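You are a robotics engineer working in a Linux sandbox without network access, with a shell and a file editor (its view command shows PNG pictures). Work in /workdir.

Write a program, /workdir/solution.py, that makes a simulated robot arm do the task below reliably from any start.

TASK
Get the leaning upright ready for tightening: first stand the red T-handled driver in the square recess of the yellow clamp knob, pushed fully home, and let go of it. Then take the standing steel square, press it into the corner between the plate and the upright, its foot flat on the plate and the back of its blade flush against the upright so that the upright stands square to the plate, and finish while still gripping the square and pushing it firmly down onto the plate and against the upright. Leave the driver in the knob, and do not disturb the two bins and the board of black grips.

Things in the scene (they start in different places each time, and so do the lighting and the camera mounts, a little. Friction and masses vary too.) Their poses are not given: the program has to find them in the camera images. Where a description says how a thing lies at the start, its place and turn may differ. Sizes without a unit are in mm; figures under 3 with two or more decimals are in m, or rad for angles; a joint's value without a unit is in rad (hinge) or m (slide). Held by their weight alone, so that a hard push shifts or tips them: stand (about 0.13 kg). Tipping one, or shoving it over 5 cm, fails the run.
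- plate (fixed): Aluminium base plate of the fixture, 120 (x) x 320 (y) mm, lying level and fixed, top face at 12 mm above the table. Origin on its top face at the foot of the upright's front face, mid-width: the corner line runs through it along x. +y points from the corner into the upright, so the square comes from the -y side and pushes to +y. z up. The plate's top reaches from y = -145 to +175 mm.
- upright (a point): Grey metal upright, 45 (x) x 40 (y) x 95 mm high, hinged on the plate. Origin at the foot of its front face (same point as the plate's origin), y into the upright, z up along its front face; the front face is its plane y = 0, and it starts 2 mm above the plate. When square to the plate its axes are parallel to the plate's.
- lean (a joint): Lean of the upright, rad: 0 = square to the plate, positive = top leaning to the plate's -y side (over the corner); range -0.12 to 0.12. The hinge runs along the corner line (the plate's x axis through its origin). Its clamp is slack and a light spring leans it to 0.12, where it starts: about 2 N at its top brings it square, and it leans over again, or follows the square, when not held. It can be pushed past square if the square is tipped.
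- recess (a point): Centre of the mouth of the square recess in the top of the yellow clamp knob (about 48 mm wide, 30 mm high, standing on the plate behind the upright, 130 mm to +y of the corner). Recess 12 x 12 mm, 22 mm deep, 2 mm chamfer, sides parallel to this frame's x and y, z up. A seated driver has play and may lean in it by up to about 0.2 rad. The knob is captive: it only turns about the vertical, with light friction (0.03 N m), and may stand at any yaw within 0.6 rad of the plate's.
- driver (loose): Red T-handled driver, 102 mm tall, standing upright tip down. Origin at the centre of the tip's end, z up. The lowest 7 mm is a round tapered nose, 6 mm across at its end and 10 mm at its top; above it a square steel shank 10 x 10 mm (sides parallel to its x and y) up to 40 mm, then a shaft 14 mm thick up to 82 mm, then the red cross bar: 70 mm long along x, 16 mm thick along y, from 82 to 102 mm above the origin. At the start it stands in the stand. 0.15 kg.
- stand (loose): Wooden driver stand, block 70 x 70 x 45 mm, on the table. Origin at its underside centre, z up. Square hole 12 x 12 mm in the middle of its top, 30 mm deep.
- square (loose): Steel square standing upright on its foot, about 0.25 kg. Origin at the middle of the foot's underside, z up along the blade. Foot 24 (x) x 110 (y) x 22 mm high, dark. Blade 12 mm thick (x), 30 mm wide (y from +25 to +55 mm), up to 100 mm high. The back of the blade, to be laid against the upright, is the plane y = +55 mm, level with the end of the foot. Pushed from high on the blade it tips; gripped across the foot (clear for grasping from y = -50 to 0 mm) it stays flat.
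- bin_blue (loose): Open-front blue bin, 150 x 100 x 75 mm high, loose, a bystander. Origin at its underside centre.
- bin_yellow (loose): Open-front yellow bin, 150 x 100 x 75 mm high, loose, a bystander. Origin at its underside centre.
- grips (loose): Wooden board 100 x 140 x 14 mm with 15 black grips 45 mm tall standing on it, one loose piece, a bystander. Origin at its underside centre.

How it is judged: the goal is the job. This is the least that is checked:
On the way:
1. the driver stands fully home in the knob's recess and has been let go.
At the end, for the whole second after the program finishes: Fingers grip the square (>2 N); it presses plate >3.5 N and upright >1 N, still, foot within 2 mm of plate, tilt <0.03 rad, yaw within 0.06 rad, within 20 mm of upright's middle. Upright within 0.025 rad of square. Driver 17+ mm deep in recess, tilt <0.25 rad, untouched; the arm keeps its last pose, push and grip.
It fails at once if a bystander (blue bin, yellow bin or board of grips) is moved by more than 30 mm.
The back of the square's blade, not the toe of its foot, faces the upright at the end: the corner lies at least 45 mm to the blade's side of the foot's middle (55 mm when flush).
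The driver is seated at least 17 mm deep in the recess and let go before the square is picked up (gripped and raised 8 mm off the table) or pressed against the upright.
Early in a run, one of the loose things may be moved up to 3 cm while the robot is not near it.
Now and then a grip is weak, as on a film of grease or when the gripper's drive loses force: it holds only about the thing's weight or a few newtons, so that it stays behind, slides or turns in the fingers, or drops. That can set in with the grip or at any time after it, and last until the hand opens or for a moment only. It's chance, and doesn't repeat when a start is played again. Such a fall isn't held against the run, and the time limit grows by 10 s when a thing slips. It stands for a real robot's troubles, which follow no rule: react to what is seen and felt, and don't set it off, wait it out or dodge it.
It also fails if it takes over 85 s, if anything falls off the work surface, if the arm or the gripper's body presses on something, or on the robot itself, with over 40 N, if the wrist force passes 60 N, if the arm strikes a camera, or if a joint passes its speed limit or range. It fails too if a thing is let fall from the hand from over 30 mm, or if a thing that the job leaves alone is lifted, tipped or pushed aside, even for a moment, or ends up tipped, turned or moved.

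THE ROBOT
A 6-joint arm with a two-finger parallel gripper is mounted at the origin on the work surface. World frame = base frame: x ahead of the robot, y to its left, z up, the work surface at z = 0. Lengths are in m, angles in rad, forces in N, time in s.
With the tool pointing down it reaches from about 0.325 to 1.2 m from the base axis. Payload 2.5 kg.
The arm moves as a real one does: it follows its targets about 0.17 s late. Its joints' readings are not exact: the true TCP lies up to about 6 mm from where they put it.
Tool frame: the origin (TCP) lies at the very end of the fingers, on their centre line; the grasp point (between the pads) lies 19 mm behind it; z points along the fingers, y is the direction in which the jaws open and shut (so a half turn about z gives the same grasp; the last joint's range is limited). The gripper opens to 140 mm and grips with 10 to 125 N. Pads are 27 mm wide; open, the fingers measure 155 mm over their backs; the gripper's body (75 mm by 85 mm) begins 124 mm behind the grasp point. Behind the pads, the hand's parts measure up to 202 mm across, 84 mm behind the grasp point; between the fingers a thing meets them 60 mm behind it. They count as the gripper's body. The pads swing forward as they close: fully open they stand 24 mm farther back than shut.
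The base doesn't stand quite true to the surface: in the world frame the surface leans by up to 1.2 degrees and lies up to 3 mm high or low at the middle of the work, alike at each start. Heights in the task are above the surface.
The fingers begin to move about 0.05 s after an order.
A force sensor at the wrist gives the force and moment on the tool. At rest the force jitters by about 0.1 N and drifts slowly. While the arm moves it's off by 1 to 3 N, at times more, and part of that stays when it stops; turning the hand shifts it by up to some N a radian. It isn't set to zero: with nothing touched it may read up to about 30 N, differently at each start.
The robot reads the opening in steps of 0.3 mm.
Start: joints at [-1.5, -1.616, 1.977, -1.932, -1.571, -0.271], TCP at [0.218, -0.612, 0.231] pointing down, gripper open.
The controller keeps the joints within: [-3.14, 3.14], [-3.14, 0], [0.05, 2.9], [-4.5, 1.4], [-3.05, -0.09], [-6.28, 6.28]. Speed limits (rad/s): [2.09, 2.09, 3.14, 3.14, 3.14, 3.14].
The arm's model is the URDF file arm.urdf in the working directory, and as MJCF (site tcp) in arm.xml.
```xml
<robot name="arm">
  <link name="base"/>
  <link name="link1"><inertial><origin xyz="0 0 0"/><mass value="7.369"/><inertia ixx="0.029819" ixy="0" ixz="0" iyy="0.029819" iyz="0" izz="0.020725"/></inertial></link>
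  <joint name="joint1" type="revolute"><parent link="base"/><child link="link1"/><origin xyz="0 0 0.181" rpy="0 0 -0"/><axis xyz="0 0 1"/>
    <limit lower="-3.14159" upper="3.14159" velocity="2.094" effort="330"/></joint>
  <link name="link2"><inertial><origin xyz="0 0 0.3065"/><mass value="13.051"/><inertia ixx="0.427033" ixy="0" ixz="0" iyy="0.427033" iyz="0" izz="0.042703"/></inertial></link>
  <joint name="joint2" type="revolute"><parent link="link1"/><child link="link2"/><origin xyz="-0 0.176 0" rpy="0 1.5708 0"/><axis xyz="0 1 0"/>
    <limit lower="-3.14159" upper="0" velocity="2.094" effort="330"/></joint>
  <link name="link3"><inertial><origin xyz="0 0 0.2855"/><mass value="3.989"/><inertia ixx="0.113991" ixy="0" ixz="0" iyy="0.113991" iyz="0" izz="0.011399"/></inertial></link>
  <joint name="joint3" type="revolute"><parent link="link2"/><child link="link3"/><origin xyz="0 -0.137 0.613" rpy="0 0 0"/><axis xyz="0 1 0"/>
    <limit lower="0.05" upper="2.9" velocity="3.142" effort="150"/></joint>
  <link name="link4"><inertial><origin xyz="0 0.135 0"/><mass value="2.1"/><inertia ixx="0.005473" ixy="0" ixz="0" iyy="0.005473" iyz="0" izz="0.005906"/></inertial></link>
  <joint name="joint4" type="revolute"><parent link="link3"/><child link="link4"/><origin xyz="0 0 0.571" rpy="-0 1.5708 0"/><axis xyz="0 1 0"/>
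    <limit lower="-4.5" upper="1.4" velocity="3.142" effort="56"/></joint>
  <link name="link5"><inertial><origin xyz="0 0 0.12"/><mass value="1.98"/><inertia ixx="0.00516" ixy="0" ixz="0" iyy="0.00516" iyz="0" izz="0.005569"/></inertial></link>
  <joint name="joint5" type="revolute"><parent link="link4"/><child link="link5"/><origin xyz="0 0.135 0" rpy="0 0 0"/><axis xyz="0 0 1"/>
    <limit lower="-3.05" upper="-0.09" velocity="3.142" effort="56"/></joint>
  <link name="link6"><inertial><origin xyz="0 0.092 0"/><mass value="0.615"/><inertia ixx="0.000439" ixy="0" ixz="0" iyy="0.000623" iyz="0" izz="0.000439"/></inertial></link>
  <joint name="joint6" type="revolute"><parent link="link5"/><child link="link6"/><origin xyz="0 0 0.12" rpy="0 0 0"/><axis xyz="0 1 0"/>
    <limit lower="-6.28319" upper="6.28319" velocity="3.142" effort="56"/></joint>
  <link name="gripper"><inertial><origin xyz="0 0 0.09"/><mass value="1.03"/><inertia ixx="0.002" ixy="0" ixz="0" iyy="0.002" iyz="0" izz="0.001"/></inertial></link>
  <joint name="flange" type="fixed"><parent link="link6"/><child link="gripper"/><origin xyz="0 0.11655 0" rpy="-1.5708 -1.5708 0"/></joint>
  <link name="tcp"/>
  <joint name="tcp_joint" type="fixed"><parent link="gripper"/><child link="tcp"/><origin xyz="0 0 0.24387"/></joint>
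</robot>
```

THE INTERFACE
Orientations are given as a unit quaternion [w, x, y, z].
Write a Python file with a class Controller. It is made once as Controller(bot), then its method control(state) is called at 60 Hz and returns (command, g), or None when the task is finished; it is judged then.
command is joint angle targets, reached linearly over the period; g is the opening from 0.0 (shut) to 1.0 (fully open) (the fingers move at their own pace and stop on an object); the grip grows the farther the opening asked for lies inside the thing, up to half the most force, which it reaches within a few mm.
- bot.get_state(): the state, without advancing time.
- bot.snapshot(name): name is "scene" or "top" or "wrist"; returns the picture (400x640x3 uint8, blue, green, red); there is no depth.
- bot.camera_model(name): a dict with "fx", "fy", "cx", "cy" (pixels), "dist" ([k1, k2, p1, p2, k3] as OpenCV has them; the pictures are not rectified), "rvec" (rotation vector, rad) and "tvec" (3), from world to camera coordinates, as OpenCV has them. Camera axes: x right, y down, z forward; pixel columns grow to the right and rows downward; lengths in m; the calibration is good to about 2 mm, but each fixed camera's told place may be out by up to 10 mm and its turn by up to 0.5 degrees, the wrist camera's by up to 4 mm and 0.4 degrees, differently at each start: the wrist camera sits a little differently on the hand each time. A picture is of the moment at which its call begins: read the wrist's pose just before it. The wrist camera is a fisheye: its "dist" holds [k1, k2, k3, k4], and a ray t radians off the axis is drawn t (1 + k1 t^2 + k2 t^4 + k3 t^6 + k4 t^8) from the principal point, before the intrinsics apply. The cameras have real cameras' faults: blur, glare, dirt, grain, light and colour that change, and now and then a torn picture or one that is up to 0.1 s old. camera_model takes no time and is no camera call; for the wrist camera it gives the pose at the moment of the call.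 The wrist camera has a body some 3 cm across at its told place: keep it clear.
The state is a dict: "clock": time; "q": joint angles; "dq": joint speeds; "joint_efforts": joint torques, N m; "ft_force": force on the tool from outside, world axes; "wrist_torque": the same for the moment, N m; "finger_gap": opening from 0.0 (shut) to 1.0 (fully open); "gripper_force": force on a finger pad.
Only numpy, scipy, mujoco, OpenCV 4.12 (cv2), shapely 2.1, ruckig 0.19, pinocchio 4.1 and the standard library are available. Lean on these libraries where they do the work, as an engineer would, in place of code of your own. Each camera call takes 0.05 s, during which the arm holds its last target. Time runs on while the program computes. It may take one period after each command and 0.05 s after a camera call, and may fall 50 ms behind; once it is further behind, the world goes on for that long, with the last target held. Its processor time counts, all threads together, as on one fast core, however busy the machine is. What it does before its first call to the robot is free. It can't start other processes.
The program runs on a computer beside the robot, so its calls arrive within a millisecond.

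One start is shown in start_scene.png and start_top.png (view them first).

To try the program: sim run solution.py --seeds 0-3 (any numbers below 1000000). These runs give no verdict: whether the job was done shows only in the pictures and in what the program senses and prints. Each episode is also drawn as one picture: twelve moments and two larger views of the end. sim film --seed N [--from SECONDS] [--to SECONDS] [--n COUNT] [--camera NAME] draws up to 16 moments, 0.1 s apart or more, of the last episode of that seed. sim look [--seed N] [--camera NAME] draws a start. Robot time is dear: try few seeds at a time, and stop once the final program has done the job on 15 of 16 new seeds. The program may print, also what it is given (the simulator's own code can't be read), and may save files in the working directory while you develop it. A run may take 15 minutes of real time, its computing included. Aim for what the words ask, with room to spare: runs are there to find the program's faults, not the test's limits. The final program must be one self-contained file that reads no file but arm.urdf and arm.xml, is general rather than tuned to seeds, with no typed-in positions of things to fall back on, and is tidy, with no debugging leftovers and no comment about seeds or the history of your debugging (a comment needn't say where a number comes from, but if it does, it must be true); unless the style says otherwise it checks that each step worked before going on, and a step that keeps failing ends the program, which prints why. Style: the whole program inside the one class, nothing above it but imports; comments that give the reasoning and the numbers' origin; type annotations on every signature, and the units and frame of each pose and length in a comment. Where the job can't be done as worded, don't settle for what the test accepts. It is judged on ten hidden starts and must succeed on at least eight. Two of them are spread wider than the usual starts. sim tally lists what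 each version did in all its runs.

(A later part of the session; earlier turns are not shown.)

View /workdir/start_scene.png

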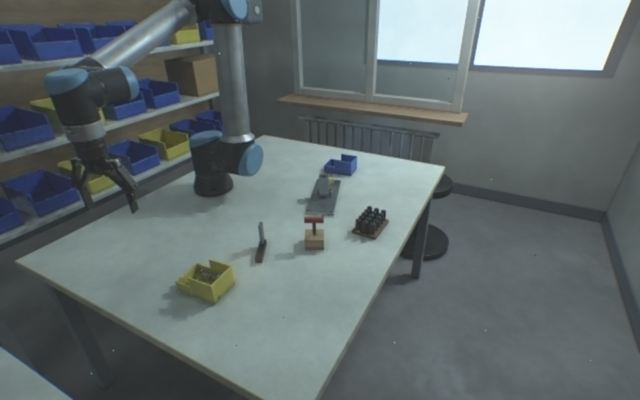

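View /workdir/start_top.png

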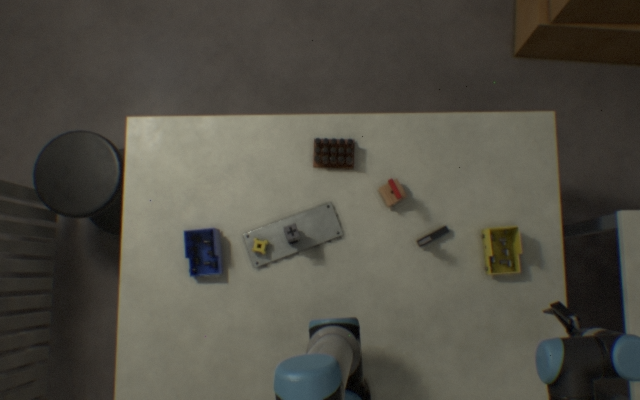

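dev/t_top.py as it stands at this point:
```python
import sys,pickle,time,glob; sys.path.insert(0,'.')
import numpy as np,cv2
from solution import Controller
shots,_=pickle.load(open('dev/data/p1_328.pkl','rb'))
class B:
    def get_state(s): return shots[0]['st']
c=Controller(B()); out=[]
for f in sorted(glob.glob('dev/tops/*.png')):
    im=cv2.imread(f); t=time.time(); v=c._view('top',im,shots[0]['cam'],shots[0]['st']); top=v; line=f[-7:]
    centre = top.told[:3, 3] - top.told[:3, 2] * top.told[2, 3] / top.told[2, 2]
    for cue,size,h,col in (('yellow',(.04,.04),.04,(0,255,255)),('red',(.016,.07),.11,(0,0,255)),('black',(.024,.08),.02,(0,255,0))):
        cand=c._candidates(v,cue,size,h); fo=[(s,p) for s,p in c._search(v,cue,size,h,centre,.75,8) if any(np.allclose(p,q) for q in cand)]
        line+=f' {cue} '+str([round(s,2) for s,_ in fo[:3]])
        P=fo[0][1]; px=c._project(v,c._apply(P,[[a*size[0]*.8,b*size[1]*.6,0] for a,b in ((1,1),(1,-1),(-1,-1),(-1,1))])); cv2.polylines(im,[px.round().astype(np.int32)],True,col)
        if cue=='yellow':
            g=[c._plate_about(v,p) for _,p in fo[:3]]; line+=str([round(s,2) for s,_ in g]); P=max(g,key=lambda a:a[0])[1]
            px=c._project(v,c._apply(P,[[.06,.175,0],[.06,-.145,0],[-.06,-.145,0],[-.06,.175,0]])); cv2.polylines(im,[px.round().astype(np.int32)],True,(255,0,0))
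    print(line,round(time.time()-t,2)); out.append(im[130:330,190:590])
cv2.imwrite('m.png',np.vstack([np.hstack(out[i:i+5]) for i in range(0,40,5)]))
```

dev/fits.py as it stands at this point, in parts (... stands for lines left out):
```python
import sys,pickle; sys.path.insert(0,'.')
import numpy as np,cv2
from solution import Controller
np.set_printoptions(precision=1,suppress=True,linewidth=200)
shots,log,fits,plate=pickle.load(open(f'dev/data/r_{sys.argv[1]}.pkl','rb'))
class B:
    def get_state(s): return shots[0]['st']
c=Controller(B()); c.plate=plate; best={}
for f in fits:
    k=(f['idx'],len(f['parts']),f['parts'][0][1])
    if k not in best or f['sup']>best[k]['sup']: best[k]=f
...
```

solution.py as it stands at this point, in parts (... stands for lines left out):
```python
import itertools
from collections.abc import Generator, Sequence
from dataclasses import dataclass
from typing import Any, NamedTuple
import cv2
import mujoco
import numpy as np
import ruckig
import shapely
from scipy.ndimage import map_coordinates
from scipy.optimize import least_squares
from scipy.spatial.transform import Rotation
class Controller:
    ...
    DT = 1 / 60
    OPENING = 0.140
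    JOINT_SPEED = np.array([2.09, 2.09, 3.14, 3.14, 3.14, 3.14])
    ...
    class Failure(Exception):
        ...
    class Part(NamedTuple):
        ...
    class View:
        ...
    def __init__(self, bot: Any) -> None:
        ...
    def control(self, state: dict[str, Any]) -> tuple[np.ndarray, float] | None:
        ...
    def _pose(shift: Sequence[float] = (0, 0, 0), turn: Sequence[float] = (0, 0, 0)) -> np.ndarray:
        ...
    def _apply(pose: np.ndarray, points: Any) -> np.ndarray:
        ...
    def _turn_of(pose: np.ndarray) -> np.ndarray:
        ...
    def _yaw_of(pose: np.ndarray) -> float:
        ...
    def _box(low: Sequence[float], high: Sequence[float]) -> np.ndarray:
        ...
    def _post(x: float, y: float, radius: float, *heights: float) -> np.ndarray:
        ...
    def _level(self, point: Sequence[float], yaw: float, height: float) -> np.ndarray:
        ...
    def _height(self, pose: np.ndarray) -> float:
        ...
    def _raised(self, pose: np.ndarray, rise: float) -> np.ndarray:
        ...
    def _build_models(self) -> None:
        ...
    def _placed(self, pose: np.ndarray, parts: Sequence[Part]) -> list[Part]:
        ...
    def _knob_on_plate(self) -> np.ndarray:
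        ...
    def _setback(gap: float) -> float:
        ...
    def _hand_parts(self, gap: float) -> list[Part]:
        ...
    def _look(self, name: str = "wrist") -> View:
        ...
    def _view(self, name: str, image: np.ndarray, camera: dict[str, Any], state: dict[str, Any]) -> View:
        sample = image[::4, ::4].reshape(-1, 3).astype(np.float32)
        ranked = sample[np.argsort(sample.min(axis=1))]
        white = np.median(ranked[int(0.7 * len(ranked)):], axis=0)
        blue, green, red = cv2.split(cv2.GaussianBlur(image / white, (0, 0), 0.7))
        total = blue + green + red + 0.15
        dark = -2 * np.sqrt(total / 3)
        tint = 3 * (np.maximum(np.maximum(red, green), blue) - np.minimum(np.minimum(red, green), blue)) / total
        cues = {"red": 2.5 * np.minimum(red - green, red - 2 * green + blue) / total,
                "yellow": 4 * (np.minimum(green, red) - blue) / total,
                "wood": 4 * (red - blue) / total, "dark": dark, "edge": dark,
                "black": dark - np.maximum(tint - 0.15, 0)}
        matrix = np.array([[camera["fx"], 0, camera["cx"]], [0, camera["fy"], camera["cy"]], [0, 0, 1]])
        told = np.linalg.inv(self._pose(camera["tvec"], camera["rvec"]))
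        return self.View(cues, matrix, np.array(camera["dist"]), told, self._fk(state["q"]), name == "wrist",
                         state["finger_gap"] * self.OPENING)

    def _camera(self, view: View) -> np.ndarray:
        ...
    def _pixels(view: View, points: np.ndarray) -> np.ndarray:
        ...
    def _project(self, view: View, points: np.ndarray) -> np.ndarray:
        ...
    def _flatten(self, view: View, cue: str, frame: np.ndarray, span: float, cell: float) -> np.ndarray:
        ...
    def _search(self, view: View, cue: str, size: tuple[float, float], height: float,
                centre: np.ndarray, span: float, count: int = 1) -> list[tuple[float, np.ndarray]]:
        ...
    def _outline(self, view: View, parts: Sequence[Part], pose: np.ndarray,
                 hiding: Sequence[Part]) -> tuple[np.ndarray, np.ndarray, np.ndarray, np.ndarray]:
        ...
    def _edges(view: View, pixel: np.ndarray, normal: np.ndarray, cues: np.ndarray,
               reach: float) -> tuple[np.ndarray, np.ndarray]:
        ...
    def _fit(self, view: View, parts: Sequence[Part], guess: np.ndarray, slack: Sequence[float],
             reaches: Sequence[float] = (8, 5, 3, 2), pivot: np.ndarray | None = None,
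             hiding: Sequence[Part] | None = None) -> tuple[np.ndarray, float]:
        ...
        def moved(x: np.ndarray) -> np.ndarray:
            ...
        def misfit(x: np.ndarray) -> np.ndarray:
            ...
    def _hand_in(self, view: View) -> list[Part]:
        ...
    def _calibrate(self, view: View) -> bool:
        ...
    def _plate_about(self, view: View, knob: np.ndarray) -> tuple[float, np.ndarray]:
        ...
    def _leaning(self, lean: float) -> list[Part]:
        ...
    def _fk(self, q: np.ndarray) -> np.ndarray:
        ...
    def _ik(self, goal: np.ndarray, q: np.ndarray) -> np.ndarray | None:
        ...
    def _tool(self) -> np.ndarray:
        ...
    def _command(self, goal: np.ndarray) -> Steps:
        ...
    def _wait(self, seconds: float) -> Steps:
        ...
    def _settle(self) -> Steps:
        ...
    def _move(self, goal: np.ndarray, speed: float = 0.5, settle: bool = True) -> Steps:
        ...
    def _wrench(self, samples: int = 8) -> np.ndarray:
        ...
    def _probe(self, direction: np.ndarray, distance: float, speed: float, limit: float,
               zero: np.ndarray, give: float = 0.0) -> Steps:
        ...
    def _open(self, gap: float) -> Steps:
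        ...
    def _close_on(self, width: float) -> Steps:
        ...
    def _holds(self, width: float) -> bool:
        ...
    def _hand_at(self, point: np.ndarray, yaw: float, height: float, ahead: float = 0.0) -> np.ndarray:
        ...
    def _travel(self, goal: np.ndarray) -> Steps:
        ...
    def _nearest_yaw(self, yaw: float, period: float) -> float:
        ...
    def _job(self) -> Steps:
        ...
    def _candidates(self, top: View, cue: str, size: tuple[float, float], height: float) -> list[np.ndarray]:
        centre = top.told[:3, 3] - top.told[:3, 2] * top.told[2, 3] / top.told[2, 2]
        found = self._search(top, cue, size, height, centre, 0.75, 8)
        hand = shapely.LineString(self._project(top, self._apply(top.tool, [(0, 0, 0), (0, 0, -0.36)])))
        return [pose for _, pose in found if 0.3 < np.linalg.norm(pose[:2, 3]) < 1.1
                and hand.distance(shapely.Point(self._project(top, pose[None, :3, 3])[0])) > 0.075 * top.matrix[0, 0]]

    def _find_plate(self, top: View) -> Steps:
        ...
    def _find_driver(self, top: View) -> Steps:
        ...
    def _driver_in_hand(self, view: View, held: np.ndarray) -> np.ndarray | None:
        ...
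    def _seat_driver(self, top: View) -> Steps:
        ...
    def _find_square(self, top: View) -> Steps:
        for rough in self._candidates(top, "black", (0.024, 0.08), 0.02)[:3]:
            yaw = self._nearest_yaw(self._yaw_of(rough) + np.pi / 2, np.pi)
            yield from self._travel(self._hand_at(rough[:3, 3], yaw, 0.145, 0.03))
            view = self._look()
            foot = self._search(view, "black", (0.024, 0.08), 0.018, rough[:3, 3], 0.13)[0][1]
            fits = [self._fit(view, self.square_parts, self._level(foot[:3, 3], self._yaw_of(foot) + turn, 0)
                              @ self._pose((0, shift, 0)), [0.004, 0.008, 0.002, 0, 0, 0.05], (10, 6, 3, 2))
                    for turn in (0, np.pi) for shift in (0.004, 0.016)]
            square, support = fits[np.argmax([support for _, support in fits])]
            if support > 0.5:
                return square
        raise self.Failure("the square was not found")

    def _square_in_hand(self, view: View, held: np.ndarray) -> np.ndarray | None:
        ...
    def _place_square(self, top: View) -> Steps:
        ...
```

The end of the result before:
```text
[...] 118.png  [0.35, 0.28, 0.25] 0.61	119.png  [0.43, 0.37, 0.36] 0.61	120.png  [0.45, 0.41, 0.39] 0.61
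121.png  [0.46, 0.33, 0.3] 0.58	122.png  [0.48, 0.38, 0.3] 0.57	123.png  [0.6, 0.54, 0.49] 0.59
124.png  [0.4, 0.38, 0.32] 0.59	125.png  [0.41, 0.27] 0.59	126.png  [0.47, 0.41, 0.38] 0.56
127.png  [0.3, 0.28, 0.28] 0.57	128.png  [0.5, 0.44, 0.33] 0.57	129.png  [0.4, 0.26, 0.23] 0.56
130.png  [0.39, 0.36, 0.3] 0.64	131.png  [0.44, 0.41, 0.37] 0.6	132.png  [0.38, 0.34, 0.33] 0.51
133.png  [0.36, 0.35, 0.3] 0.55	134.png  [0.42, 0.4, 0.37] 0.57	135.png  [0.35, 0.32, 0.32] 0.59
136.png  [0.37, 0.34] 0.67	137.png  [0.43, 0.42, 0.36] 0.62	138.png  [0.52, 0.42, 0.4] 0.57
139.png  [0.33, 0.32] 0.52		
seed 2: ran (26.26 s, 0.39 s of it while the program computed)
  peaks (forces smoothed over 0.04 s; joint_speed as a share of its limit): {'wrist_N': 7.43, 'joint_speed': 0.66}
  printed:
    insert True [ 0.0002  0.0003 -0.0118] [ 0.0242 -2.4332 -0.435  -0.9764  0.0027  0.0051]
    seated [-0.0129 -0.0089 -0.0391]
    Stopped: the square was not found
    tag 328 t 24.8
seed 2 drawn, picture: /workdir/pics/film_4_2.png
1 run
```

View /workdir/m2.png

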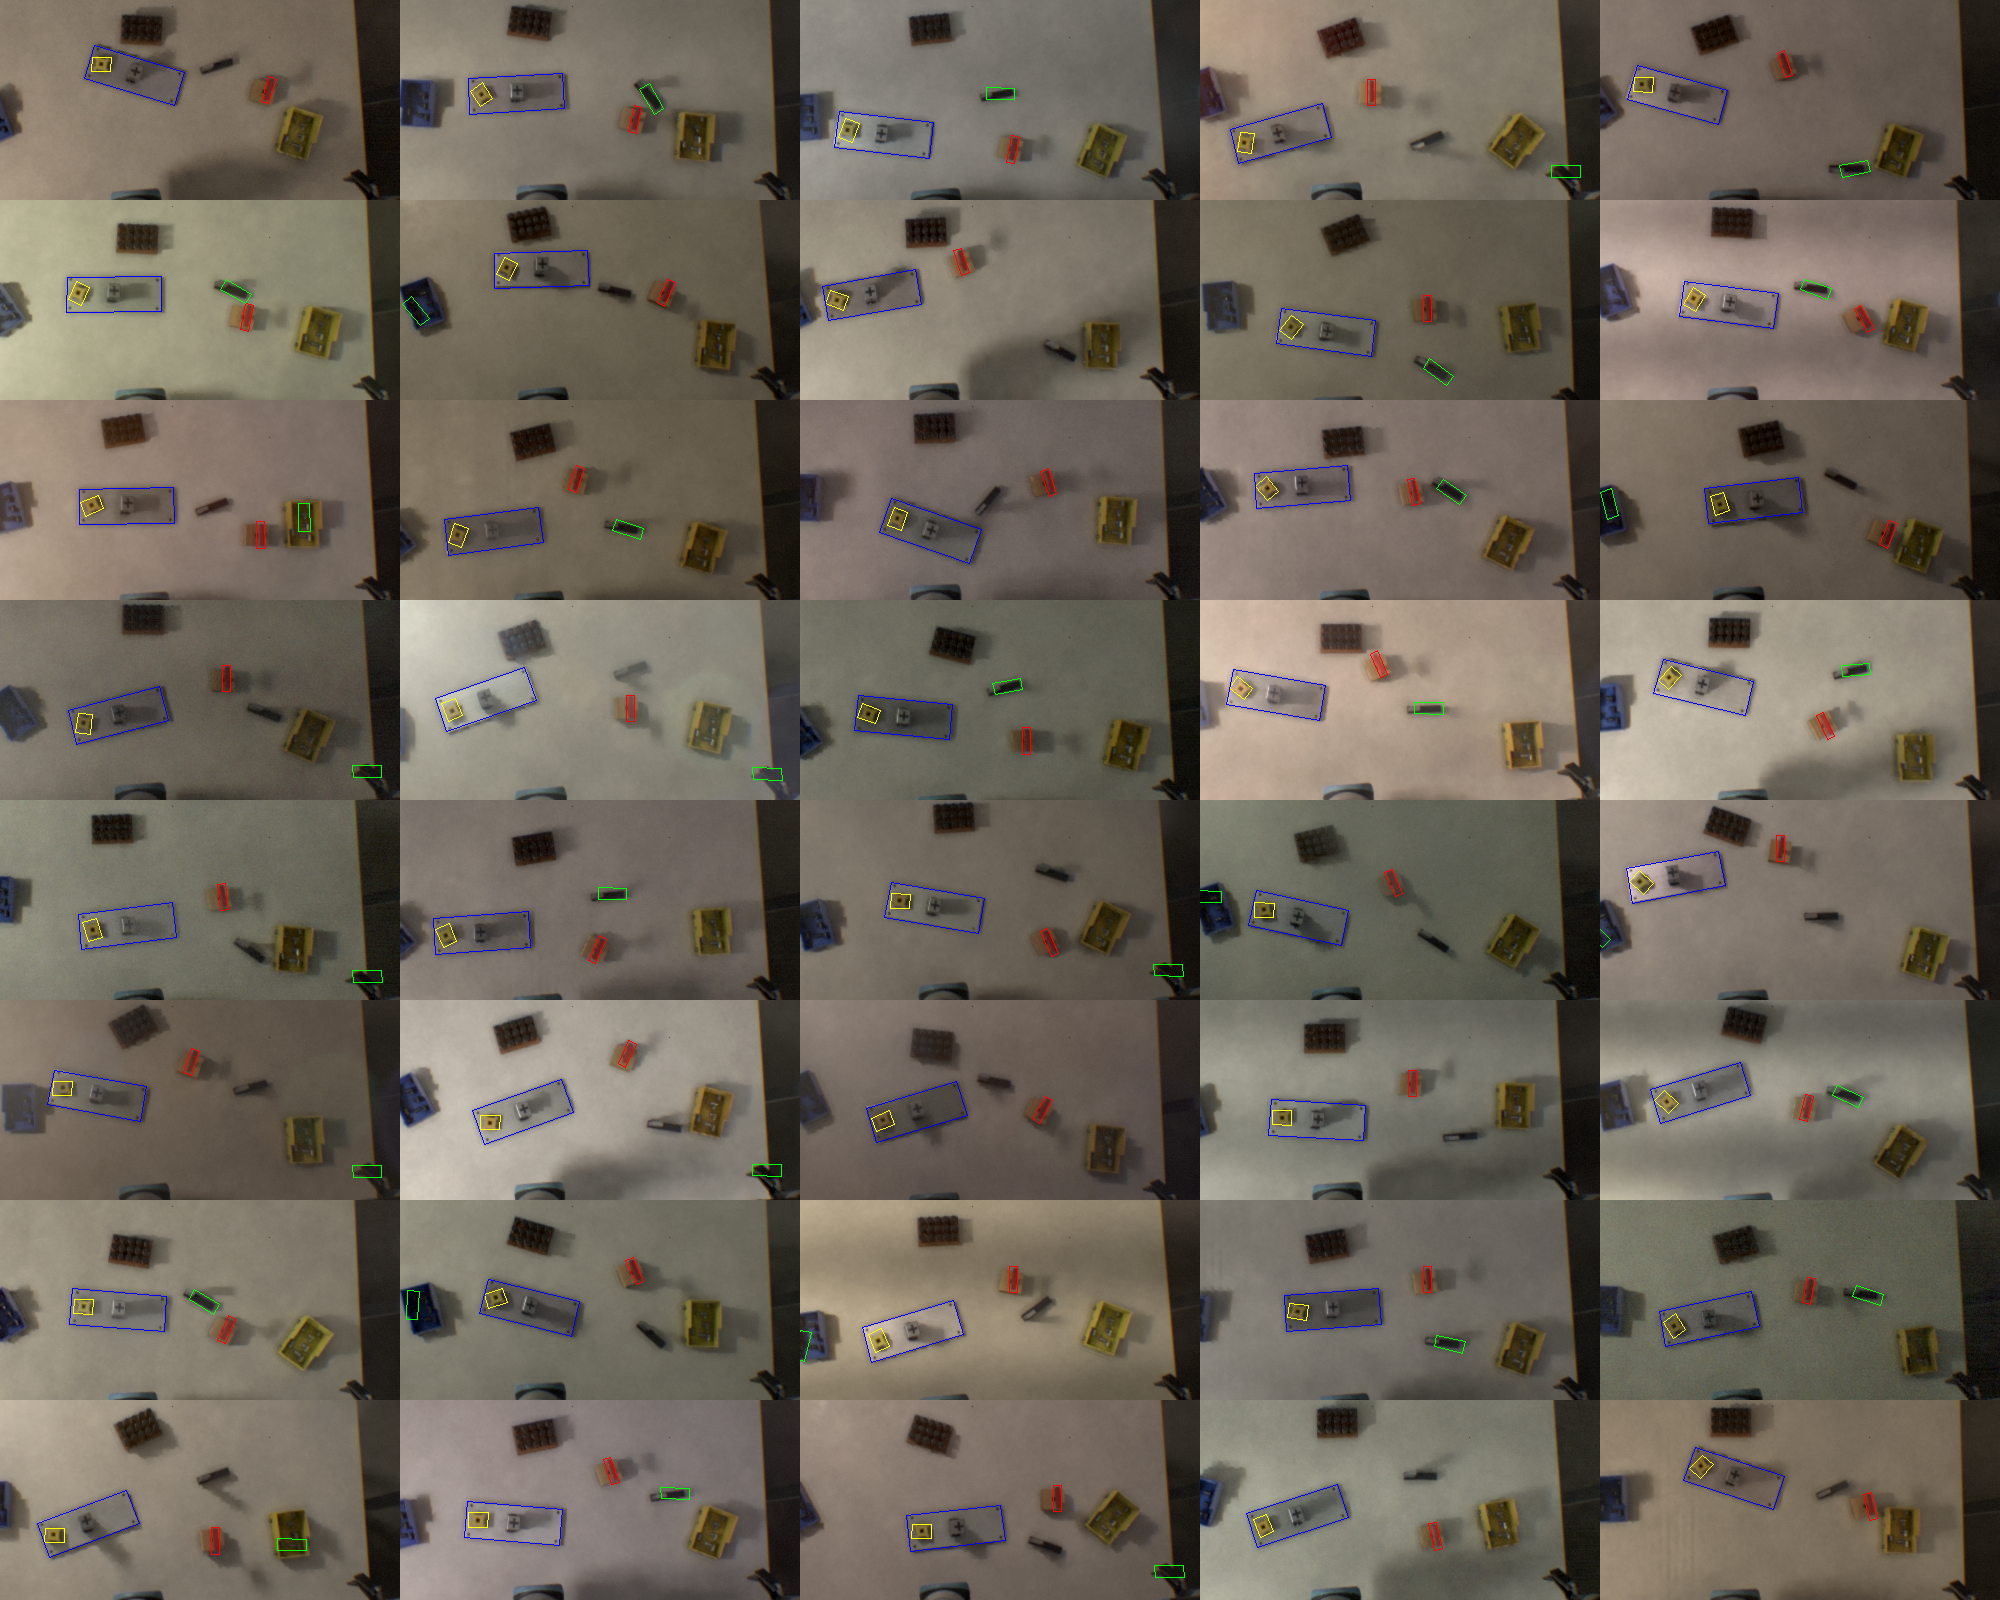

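```bash
cd /workdir; python3 - <<'E'
s=open('solution.py').read()
s=s.replace(''',
                "black": dark - np.maximum(tint - 0.15, 0)}''','}')
s=s.replace('''        tint = 3 * (np.maximum(np.maximum(red, green), blue) - np.minimum(np.minimum(red, green), blue)) / total
''','')
s=s.replace('"black", (0.024, 0.08)','"dark", (0.024, 0.092)').replace("> 0.075 * top","> 0.1 * top").replace("for shift in (0.004, 0.016)","for shift in (0, 0.012)")
open('solution.py','w').write(s)
s=open('dev/t_top.py').read()
s=s.replace("('black',(.024,.08)","('dark',(.024,.092)")
open('dev/t_top.py','w').write(s)
E
python3 dev/t_top.py | sed 's/yellow.*dark//' | paste - - -; cp m.png m2.png; python3 dev/fits.py 328
cat > dev/lg.py <<'E'
import sys,pickle; sys.path.insert(0,'.')
import numpy as np
from solution import Controller
np.set_printoptions(precision=2,suppress=True,linewidth=200,floatmode='fixed',sign=' ')
shots,log,fits,plate=pickle.load(open(f'dev/data/r_{sys.argv[1]}.pkl','rb'))
class B:
    def get_state(s): return shots[0]['st']
c=Controller(B()); I=np.linalg.inv(plate); L=[l for l in log if float(sys.argv[2])<=l['clock']<=float(sys.argv[3])]
f0=np.mean([l['ft_force'] for l in L[:4]],0); m0=np.mean([l['wrist_torque'] for l in L[:4]],0)
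for l in L[::int(sys.argv[4])]:
    T=I@c._fk(l['q']); print('%.2f'%l['clock'],T[:3,3]*1e3,((I@c._fk(l['cmd']))[:3,3]-T[:3,3])*1e3,'F',I[:3,:3]@(l['ft_force']-f0),'M',I[:3,:3]@(l['wrist_torque']-m0),'g %.1f %.1f %.1f'%(l['g']*1e3,l['finger_gap']*140,l['gripper_force']))
E
python3 dev/lg.py 328 6.3 16 6
```

View /workdir/m.png

```text
100.png  [0.39, 0.35] 0.63	101.png  [0.36, 0.27, 0.25] 0.56	102.png  [0.45] 0.52
103.png  [0.28] 0.51	104.png  [0.38, 0.3] 0.51	105.png  [0.32, 0.23, 0.22] 0.52
106.png  [0.43, 0.35, 0.32] 0.5	107.png  [0.31, 0.31] 0.5	108.png  [0.28, 0.23, 0.23] 0.5
109.png  [0.42, 0.27] 0.5	110.png  [0.33, 0.23, 0.21] 0.51	111.png  [0.4, 0.35] 0.5
112.png  [0.33] 0.51	113.png  [0.38, 0.27, 0.27] 0.5	114.png  [0.44] 0.51
115.png  [0.3, 0.23] 0.52	116.png  [0.19] 0.5	117.png  [0.46, 0.31, 0.3] 0.51
118.png  [0.32, 0.19] 0.5	119.png  [0.41, 0.31, 0.26] 0.5	120.png  [0.35, 0.28, 0.27] 0.5
121.png  [0.42] 0.5	122.png  [0.36, 0.25, 0.22] 0.51	123.png  [0.47] 0.53
124.png  [0.37, 0.29, 0.28] 0.51	125.png  [0.28] 0.53	126.png  [0.3, 0.27] 0.55
127.png  [0.29, 0.28, 0.23] 0.51	128.png  [0.33] 0.51	129.png  [0.37, 0.25, 0.21] 0.5
130.png  [0.37, 0.26, 0.23] 0.5	131.png  [0.38, 0.34, 0.3] 0.5	132.png  [0.3, 0.29, 0.26] 0.51
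133.png  [0.34, 0.3, 0.28] 0.53	134.png  [0.4, 0.32] 0.51	135.png  [0.27] 0.5
136.png  [0.34] 0.5	137.png  [0.41, 0.3, 0.27] 0.5	138.png  [0.39, 0.32] 0.5
139.png  [0.32, 0.27] 0.5		
(1, 4, 'dark') 0.1 sup 1.00 n 72 d [-3.7  0.3 -2.2] [-0.6 -0.1  2.3] h 246.5
(2, 4, 'dark') 3.0 sup 1.00 n 71 d [-0.2 -0.1  0.5] [-0.2  0.   0.8] h 200.5
(2, 6, 'dark') 3.0 sup 1.00 n 74 d [ 1.   0.1 -1.4] [15.7 -1.9  2.3] h 12.0
(2, 5, 'yellow') 3.0 sup 0.83 n 64 d [0. 0. 0.] [ 0.   0.  24.5] h 42.0
(3, 1, 'red') 5.1 sup 0.63 n 86 d [ 1.   0.6 -2.5] [  0.    0.  -60.4] h 12.5
(3, 1, 'wood') 5.1 sup 0.63 n 90 d [-3.1 -3.5  0.6] [-0.   0.   5.3] h -1.8
(4, 3, 'red') 8.2 sup 0.57 n 99 d [-0.5  5.7 -1.3] [55.   1.7  2.7] h 11.1
(5, 3, 'red') 10.8 sup 0.64 n 102 d [-0.6  3.1 -1.8] [26.2  2.7  3.2] h 120.1
(6, 3, 'red') 14.1 sup 0.70 n 103 d [-0.2  0.5 -1.5] [-3.   0.5  3.5] h 52.4
(6, 11, 'dark') 14.1 sup 0.77 n 91 d [-0.1  0.8 -0. ] [ 0. -0.  0.] h 12.0
(7, 3, 'red') 16.9 sup 0.70 n 103 d [-0.4  1.2 -1.6] [3.8 1.8 2. ] h 28.6
(8, 1, 'red') 18.4 sup 0.61 n 83 d [-12.9  -8.9 -17.1] [-0.  -0.  80.5] h 2.9
(9, 3, 'dark') 20.0 sup 0.05 n 35 d [ 0.6 -1.1 -0.1] [ 0.  -0.   2.7] h -0.1
(10, 3, 'dark') 21.8 sup 0.07 n 55 d [-1.9 -0.9  0. ] [-0.  -0.   9.2] h 0.0
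(11, 3, 'dark') 24.8 sup 0.12 n 73 d [ 0.9 -1.7 -0. ] [  0.   0. -15.] h -0.0
up [ -6.3 -14.6 999.9]
6.31 [ 211.78 -287.68  103.56] [ 0.00  0.03 -0.09] F [-0.08  0.08 -0.03] M [-0.00 -0.00 -0.00] g 86.0 86.1 0.0
6.41 [ 211.78 -287.65  103.48] [-0.00  0.00 -1.51] F [ 0.00 -0.11  0.08] M [ 0.00  0.00 -0.00] g 86.0 86.1 0.0
6.51 [ 211.88 -287.63  102.67] [-0.10 -0.02 -4.14] F [-0.08 -0.09  0.41] M [ 0.01 -0.00 -0.01] g 86.0 86.1 0.0
6.61 [ 211.88 -287.65  100.24] [-0.10  0.01 -5.71] F [-0.02 -0.29 -0.18] M [ 0.00 -0.01 -0.00] g 86.0 86.1 0.0
6.71 [ 211.82 -287.69   96.75] [-0.04  0.04 -6.22] F [ 0.45  0.14 -0.28] M [-0.01  0.01 -0.01] g 86.0 86.1 0.0
6.81 [ 211.83 -287.64   92.92] [-0.05 -0.01 -6.40] F [ 0.58  0.24  0.41] M [ 0.01 -0.00 -0.01] g 86.0 86.1 0.0
6.91 [ 211.77 -287.64   88.88] [ 0.01 -0.00 -6.35] F [-0.27  0.02  0.39] M [-0.01  0.00 -0.00] g 86.0 86.1 0.0
7.01 [ 211.79 -287.62   84.91] [-0.01 -0.02 -6.38] F [ 0.18  0.01  0.16] M [-0.00  0.01 -0.01] g 86.0 86.1 0.0
7.11 [ 211.79 -287.64   80.92] [-0.01 -0.01 -6.39] F [ 0.14  0.10  0.35] M [ 0.00 -0.00 -0.00] g 86.0 86.1 0.0
7.21 [ 211.77 -287.62   76.98] [ 0.01 -0.03 -3.45] F [-0.01  0.10 -0.11] M [ 0.00 -0.01 -0.01] g 86.0 86.1 0.0
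7.31 [ 211.69 -287.62   74.58] [ 0.09 -0.03 -1.05] F [-0.09 -0.02 -0.01] M [-0.00  0.00 -0.01] g 86.0 86.1 0.0
7.41 [ 211.74 -287.65   73.84] [ 0.04 -0.00 -0.31] F [-0.22  0.07  0.06] M [ 0.00 -0.00  0.00] g 86.0 86.1 0.0
7.51 [ 211.76 -287.65   73.60] [ 0.02  0.00 -0.07] F [-0.02  0.06 -0.12] M [-0.00 -0.00  0.01] g 82.7 85.5 0.0
7.61 [ 211.79 -287.66   73.58] [-0.01  0.02 -0.06] F [-0.02  0.18  0.17] M [ 0.01 -0.01 -0.01] g 77.7 80.5 0.0
7.71 [ 211.76 -287.65   73.55] [ 0.03  0.00 -0.02] F [-0.01  0.08  0.09] M [ 0.02 -0.05 -0.00] g 72.7 75.5 0.0
7.81 [ 211.81 -287.62   73.52] [-0.03 -0.03  0.01] F [-0.85 -0.37 -0.20] M [-0.06  0.15 -0.00] g 67.7 70.5 0.0
7.91 [ 212.06 -287.81   73.91] [-0.27  0.16 -0.39] F [-2.37 -0.14  6.82] M [ 0.05  0.94  0.01] g 62.7 67.6 62.6
8.01 [ 212.07 -287.81   73.92] [-0.28  0.16 -0.39] F [-1.94  0.18  6.64] M [ 0.07  0.81  0.01] g 61.8 67.6 62.5
8.11 [ 212.03 -287.79   73.90] [-0.25  0.14 -0.37] F [-1.95  0.17  6.59] M [ 0.07  0.82  0.01] g 61.8 67.6 62.5
8.36 [ 212.07 -287.82   73.95] [-0.28  0.18 -0.26] F [-2.01  0.11  6.48] M [ 0.07  0.81  0.00] g 61.8 67.6 62.5
8.46 [ 212.02 -287.77   74.04] [-0.24  0.12  1.49] F [-0.87  0.28  3.79] M [ 0.12  0.44  0.00] g 61.8 67.6 62.8
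8.56 [ 211.68 -287.57   74.72] [ 0.10 -0.08  4.64] F [-0.03 -0.08 -2.08] M [ 0.01  0.02 -0.01] g 61.8 67.6 63.6
8.66 [ 211.53 -287.60   77.33] [ 0.25 -0.04  7.03] F [ 0.16  0.04 -2.00] M [-0.00  0.02 -0.01] g 61.8 67.6 63.6
8.76 [ 211.62 -287.56   81.50] [ 0.16 -0.08  7.86] F [ 0.19  0.13 -1.96] M [ 0.00  0.01 -0.01] g 61.8 67.6 63.6
8.86 [ 211.67 -287.56   86.25] [ 0.12 -0.08  8.11] F [-0.17 -0.20 -1.49] M [ 0.00  0.00 -0.00] g 61.8 67.6 63.6
8.96 [ 211.68 -287.56   91.22] [ 0.10 -0.08  8.14] F [-0.35 -0.16 -1.77] M [-0.01  0.01  0.00] g 61.8 67.6 63.6
9.06 [ 211.67 -287.60   96.19] [ 0.12 -0.05  8.17] F [ 0.07 -0.26 -1.31] M [-0.00 -0.00 -0.01] g 61.8 67.6 63.6
9.16 [ 211.69 -287.62  101.25] [ 0.09 -0.02  8.11] F [ 0.23 -0.43 -1.98] M [ 0.00  0.01 -0.00] g 61.8 67.6 63.6
9.26 [ 211.69 -287.61  106.20] [ 0.10 -0.03  7.33] F [ 0.11  0.18 -1.93] M [-0.00  0.01 -0.00] g 61.8 67.6 63.6
9.36 [ 211.81 -287.67  110.73] [-0.03  0.02  2.80] F [ 0.14  0.11 -0.63] M [-0.01 -0.00  0.00] g 61.8 67.6 63.6
9.46 [ 211.78 -287.65  112.67] [ 0.00  0.00  0.86] F [ 0.06  0.06 -1.06] M [ 0.00  0.01 -0.00] g 61.8 67.6 63.6
9.56 [ 211.71 -287.64  113.19] [ 0.07 -0.01  0.34] F [ 0.02 -0.23 -1.44] M [-0.00 -0.00 -0.01] g 61.8 67.6 63.6
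9.66 [ 211.66 -287.59  113.36] [ 0.12 -0.06  1.23] F [ 0.06 -0.14 -1.44] M [-0.00  0.01 -0.00] g 61.8 67.6 63.6
9.76 [ 211.57 -287.56  114.01] [ 0.21 -0.08  5.79] F [-0.15 -0.29 -2.06] M [-0.00 -0.01 -0.00] g 61.8 67.6 63.6
9.86 [ 211.48 -287.53  117.26] [ 0.30 -0.11 12.74] F [ 0.08  0.01 -2.57] M [-0.01  0.01 -0.01] g 61.8 67.6 63.6
9.96 [ 211.46 -287.51  124.68] [ 0.32 -0.13 19.87] F [ 0.09 -0.54 -2.27] M [-0.01  0.02 -0.00] g 61.8 67.6 63.6
10.06 [ 211.56 -287.54  136.53] [ 0.22 -0.11 23.57] F [ 0.11 -0.09 -1.23] M [ 0.00  0.02 -0.01] g 61.8 67.6 63.6
10.16 [ 211.73 -287.63  150.90] [ 0.05 -0.01 21.84] F [-0.23  0.09 -1.22] M [-0.01  0.01  0.00] g 61.8 67.6 63.6
10.26 [ 211.90 -287.69  164.57] [-0.12  0.04 15.90] F [ 0.14 -0.55 -0.54] M [-0.01  0.00 -0.00] g 61.8 67.6 63.6
10.36 [ 211.92 -287.71  174.74] [-0.14  0.06  8.59] F [ 0.20 -0.41 -0.59] M [-0.00  0.00  0.00] g 61.8 67.6 63.6
10.46 [ 211.92 -287.68  180.48] [-0.14  0.03  3.04] F [-0.03 -0.08 -0.79] M [-0.00  0.00 -0.00] g 61.8 67.6 63.6
10.56 [ 211.81 -287.65  182.56] [-0.02 -0.00  0.97] F [ 0.01 -0.02 -1.36] M [-0.00  0.01 -0.00] g 61.8 67.6 63.6
10.66 [ 211.75 -287.61  183.19] [ 0.03 -0.03  0.34] F [ 0.08  0.10 -1.68] M [-0.00 -0.00  0.00] g 61.8 67.6 63.6
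10.76 [ 211.68 -287.63  183.31] [ 0.11 -0.01  0.22] F [-0.08  0.12 -1.63] M [-0.01  0.01 -0.01] g 61.8 67.6 63.6
11.01 [ 211.70 -287.62  183.40] [-0.08  0.28  0.13] F [ 0.01 -0.06 -1.45] M [-0.00  0.01 -0.00] g 61.8 67.6 63.6
11.11 [ 211.54 -287.27  183.35] [-2.16  4.36  0.23] F [-0.01 -0.44 -1.38] M [-0.07 -0.02 -0.00] g 61.8 67.6 63.6
11.21 [ 210.18 -284.68  183.41] [-6.91 13.81  0.30] F [ 0.74 -1.28 -1.17] M [-0.18 -0.08 -0.00] g 61.8 67.6 63.6
11.31 [ 206.07 -276.40  183.52] [-12.86  25.35   0.42] F [ 0.41 -1.72 -1.31] M [-0.21 -0.10 -0.01] g 61.8 67.6 63.6
11.41 [ 198.32 -260.90  183.68] [-18.98  37.18   0.56] F [ 1.20 -1.74 -0.90] M [-0.23 -0.12 -0.00] g 61.8 67.6 63.6
11.51 [ 186.92 -238.01  183.98] [-23.31  45.29   0.61] F [ 0.39 -0.79 -1.67] M [-0.16 -0.08  0.01] g 61.8 67.6 63.6
11.61 [ 172.83 -209.77  184.38] [-25.06  48.26   0.57] F [-0.03 -0.24 -2.16] M [-0.04 -0.02  0.00] g 61.8 67.6 63.6
11.71 [ 157.56 -179.38  184.72] [-25.62  49.08   0.58] F [-0.18  0.57 -1.35] M [ 0.01 -0.00 -0.00] g 61.8 67.6 63.6
11.81 [ 141.91 -148.39  185.08] [-25.81  49.31   0.57] F [ 0.35 -0.50 -0.47] M [ 0.03  0.02 -0.00] g 61.8 67.6 63.6
11.91 [ 126.17 -117.26  185.42] [-25.90  49.39   0.58] F [ 0.27  0.16 -1.15] M [ 0.03  0.01 -0.01] g 61.8 67.6 63.6
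12.01 [110.46 -86.07 185.85] [-26.03  49.40   0.50] F [-0.29 -0.31 -0.84] M [ 0.04  0.01 -0.01] g 61.8 67.6 63.6
12.11 [ 94.59 -54.89 186.08] [-25.99  49.44   0.62] F [-0.11 -0.00 -1.99] M [ 0.04  0.01 -0.00] g 61.8 67.6 63.6
12.21 [ 78.77 -23.70 186.43] [-26.02  49.45   0.62] F [ 1.23 -0.53 -1.30] M [ 0.05  0.01 -0.00] g 61.8 67.6 63.6
12.31 [  62.98    7.45  186.78] [-26.04  49.50   0.62] F [ 0.46  0.02 -1.34] M [ 0.05  0.01 -0.00] g 61.8 67.6 63.6
12.41 [  47.16   38.54  187.11] [-24.96  47.45   0.62] F [-0.30  0.71 -0.82] M [ 0.10  0.03 -0.01] g 61.8 67.6 63.6
12.51 [  32.03   68.37  187.48] [-21.09  39.81   0.50] F [ 0.45 -0.25 -1.37] M [ 0.21  0.08 -0.00] g 61.8 67.6 63.6
12.61 [  18.92   93.55  187.72] [-15.28  29.01   0.42] F [-0.35  0.39 -1.56] M [ 0.29  0.11 -0.00] g 61.8 67.6 63.6
12.71 [   9.24  112.05  187.92] [-8.95 17.11  0.29] F [-0.41  0.99 -0.81] M [ 0.30  0.12 -0.00] g 61.8 67.6 63.6
12.81 [   3.38  123.19  188.04] [-3.57  6.92  0.19] F [-0.77  1.47 -0.95] M [ 0.28  0.12 -0.01] g 61.8 67.6 63.6
12.91 [   0.79  127.97  188.04] [-0.98  2.14 -0.48] F [-0.38  0.63 -1.62] M [ 0.18  0.06 -0.01] g 61.8 67.6 63.6
13.01 [   0.03  129.50  187.63] [-0.23  0.60 -4.46] F [-0.04  0.27 -1.20] M [ 0.11  0.02 -0.00] g 61.8 67.6 63.6
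13.11 [ -0.11 129.95 184.97] [ -0.08   0.16 -11.18] F [ 0.37  0.13 -0.70] M [ 0.09  0.01 -0.00] g 61.8 67.6 63.6
13.21 [ -0.06 130.11 178.25] [ -0.13  -0.01 -18.48] F [ 0.15 -0.20 -0.90] M [ 0.09  0.01 -0.00] g 61.8 67.6 63.6
13.31 [ -0.06 130.17 166.95] [ -0.13  -0.07 -22.98] F [-0.11  0.78 -0.92] M [ 0.09 -0.00  0.00] g 61.8 67.6 63.6
13.41 [ -0.05 130.18 152.78] [ -0.14  -0.07 -22.41] F [-0.16 -0.04 -1.80] M [ 0.09  0.00 -0.01] g 61.8 67.6 63.6
13.51 [ -0.23 130.08 138.60] [  0.04   0.02 -17.05] F [ 0.14  0.32 -1.83] M [ 0.09 -0.00 -0.01] g 61.8 67.6 63.6
13.61 [ -0.36 130.05 127.60] [ 0.17  0.05 -9.91] F [-0.03 -0.68 -2.09] M [ 0.09  0.01 -0.01] g 61.8 67.6 63.6
13.71 [ -0.49 130.02 120.98] [ 0.30  0.09 -3.75] F [-0.23 -0.25 -2.30] M [ 0.09  0.01 -0.00] g 61.8 67.6 63.6
13.81 [ -0.45 130.02 118.19] [ 0.26  0.08 -0.97] F [-0.01 -0.02 -1.67] M [ 0.08  0.00 -0.01] g 61.8 67.6 63.6
13.91 [ -0.41 130.02 117.37] [ 0.22  0.09 -0.15] F [ 0.03  0.02 -1.54] M [ 0.09  0.01  0.00] g 61.8 67.6 63.6
14.01 [ -0.30 130.07 117.23] [ 0.11  0.04 -0.00] F [-0.00 -0.10 -1.54] M [ 0.09  0.01 -0.00] g 61.8 67.6 63.6
14.11 [ -0.31 130.07 117.13] [ 0.12  0.04  0.09] F [ 0.22  0.16 -1.50] M [ 0.09  0.01 -0.00] g 61.8 67.6 63.6
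14.36 [ -0.35 130.06 117.06] [ 0.14  0.14 -0.16] F [ 0.05 -0.03 -1.33] M [ 0.09  0.02 -0.00] g 61.8 67.6 63.6
14.46 [ -0.32 130.16 116.93] [-0.03  0.55 -1.84] F [ 0.01  0.10 -1.31] M [ 0.07  0.02 -0.01] g 61.8 67.6 63.6
14.56 [ -0.34 130.45 115.81] [-0.16  0.92 -3.01] F [-0.03  0.05 -1.45] M [ 0.08  0.00 -0.00] g 61.8 67.6 63.6
14.66 [ -0.55 130.98 113.90] [-0.03  0.69 -2.12] F [ 0.08  0.51 -1.26] M [ 0.10  0.01 -0.01] g 61.8 67.6 63.6
14.76 [ -0.72 131.37 112.40] [ 0.14  0.31 -0.66] F [-0.06  0.05 -1.64] M [ 0.11  0.01  0.00] g 61.8 67.6 63.6
14.86 [ -0.72 131.55 111.84] [ 0.13  0.12 -0.11] F [-0.17  0.09 -1.58] M [ 0.10  0.01 -0.01] g 61.8 67.6 63.6
14.96 [ -0.71 131.60 111.68] [ 0.13  0.08  0.06] F [-0.15 -0.02 -1.51] M [ 0.10  0.01  0.00] g 61.8 67.6 63.6
15.06 [ -0.70 131.63 111.64] [ 0.12  0.05 -0.24] F [-0.11 -0.00 -1.45] M [ 0.09  0.01 -0.00] g 61.8 67.6 63.6
15.16 [ -0.69 131.65 111.44] [ 0.11  0.02 -1.24] F [-0.22  0.14 -1.28] M [ 0.10  0.01 -0.01] g 61.8 67.6 63.6
15.26 [ -0.74 131.65 110.62] [ 0.16  0.03 -1.62] F [-0.33  0.09 -1.45] M [ 0.10  0.02 -0.00] g 61.8 67.6 63.6
15.36 [ -0.70 131.65 109.58] [ 0.12  0.03 -1.78] F [-0.18  0.24 -1.24] M [ 0.09  0.01 -0.01] g 61.8 67.6 63.6
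15.46 [ -0.66 131.65 108.41] [ 0.08  0.02 -1.81] F [-0.08  0.09 -1.33] M [ 0.09  0.02  0.00] g 61.8 67.6 63.6
15.56 [ -0.66 131.66 107.23] [ 0.08  0.01 -1.83] F [-0.28  0.01 -1.27] M [ 0.09  0.01  0.00] g 61.8 67.6 63.6
15.66 [ -0.64 131.65 106.04] [ 0.06  0.03 -1.84] F [-0.03  0.13 -1.38] M [ 0.09  0.01  0.00] g 61.8 67.6 63.6
15.76 [ -0.74 131.63 104.76] [ 0.15  0.05 -1.76] F [-0.12  0.27 -1.21] M [ 0.09  0.01 -0.00] g 61.8 67.6 63.6
15.86 [ -0.68 131.64 103.65] [ 0.09  0.03 -1.85] F [-0.16  0.11 -1.23] M [ 0.10  0.01 -0.00] g 61.8 67.6 63.6
15.96 [ -0.69 131.62 102.39] [ 0.11  0.05 -1.79] F [ 0.15  0.26 -1.18] M [ 0.10  0.01  0.00] g 61.8 67.6 63.6
```

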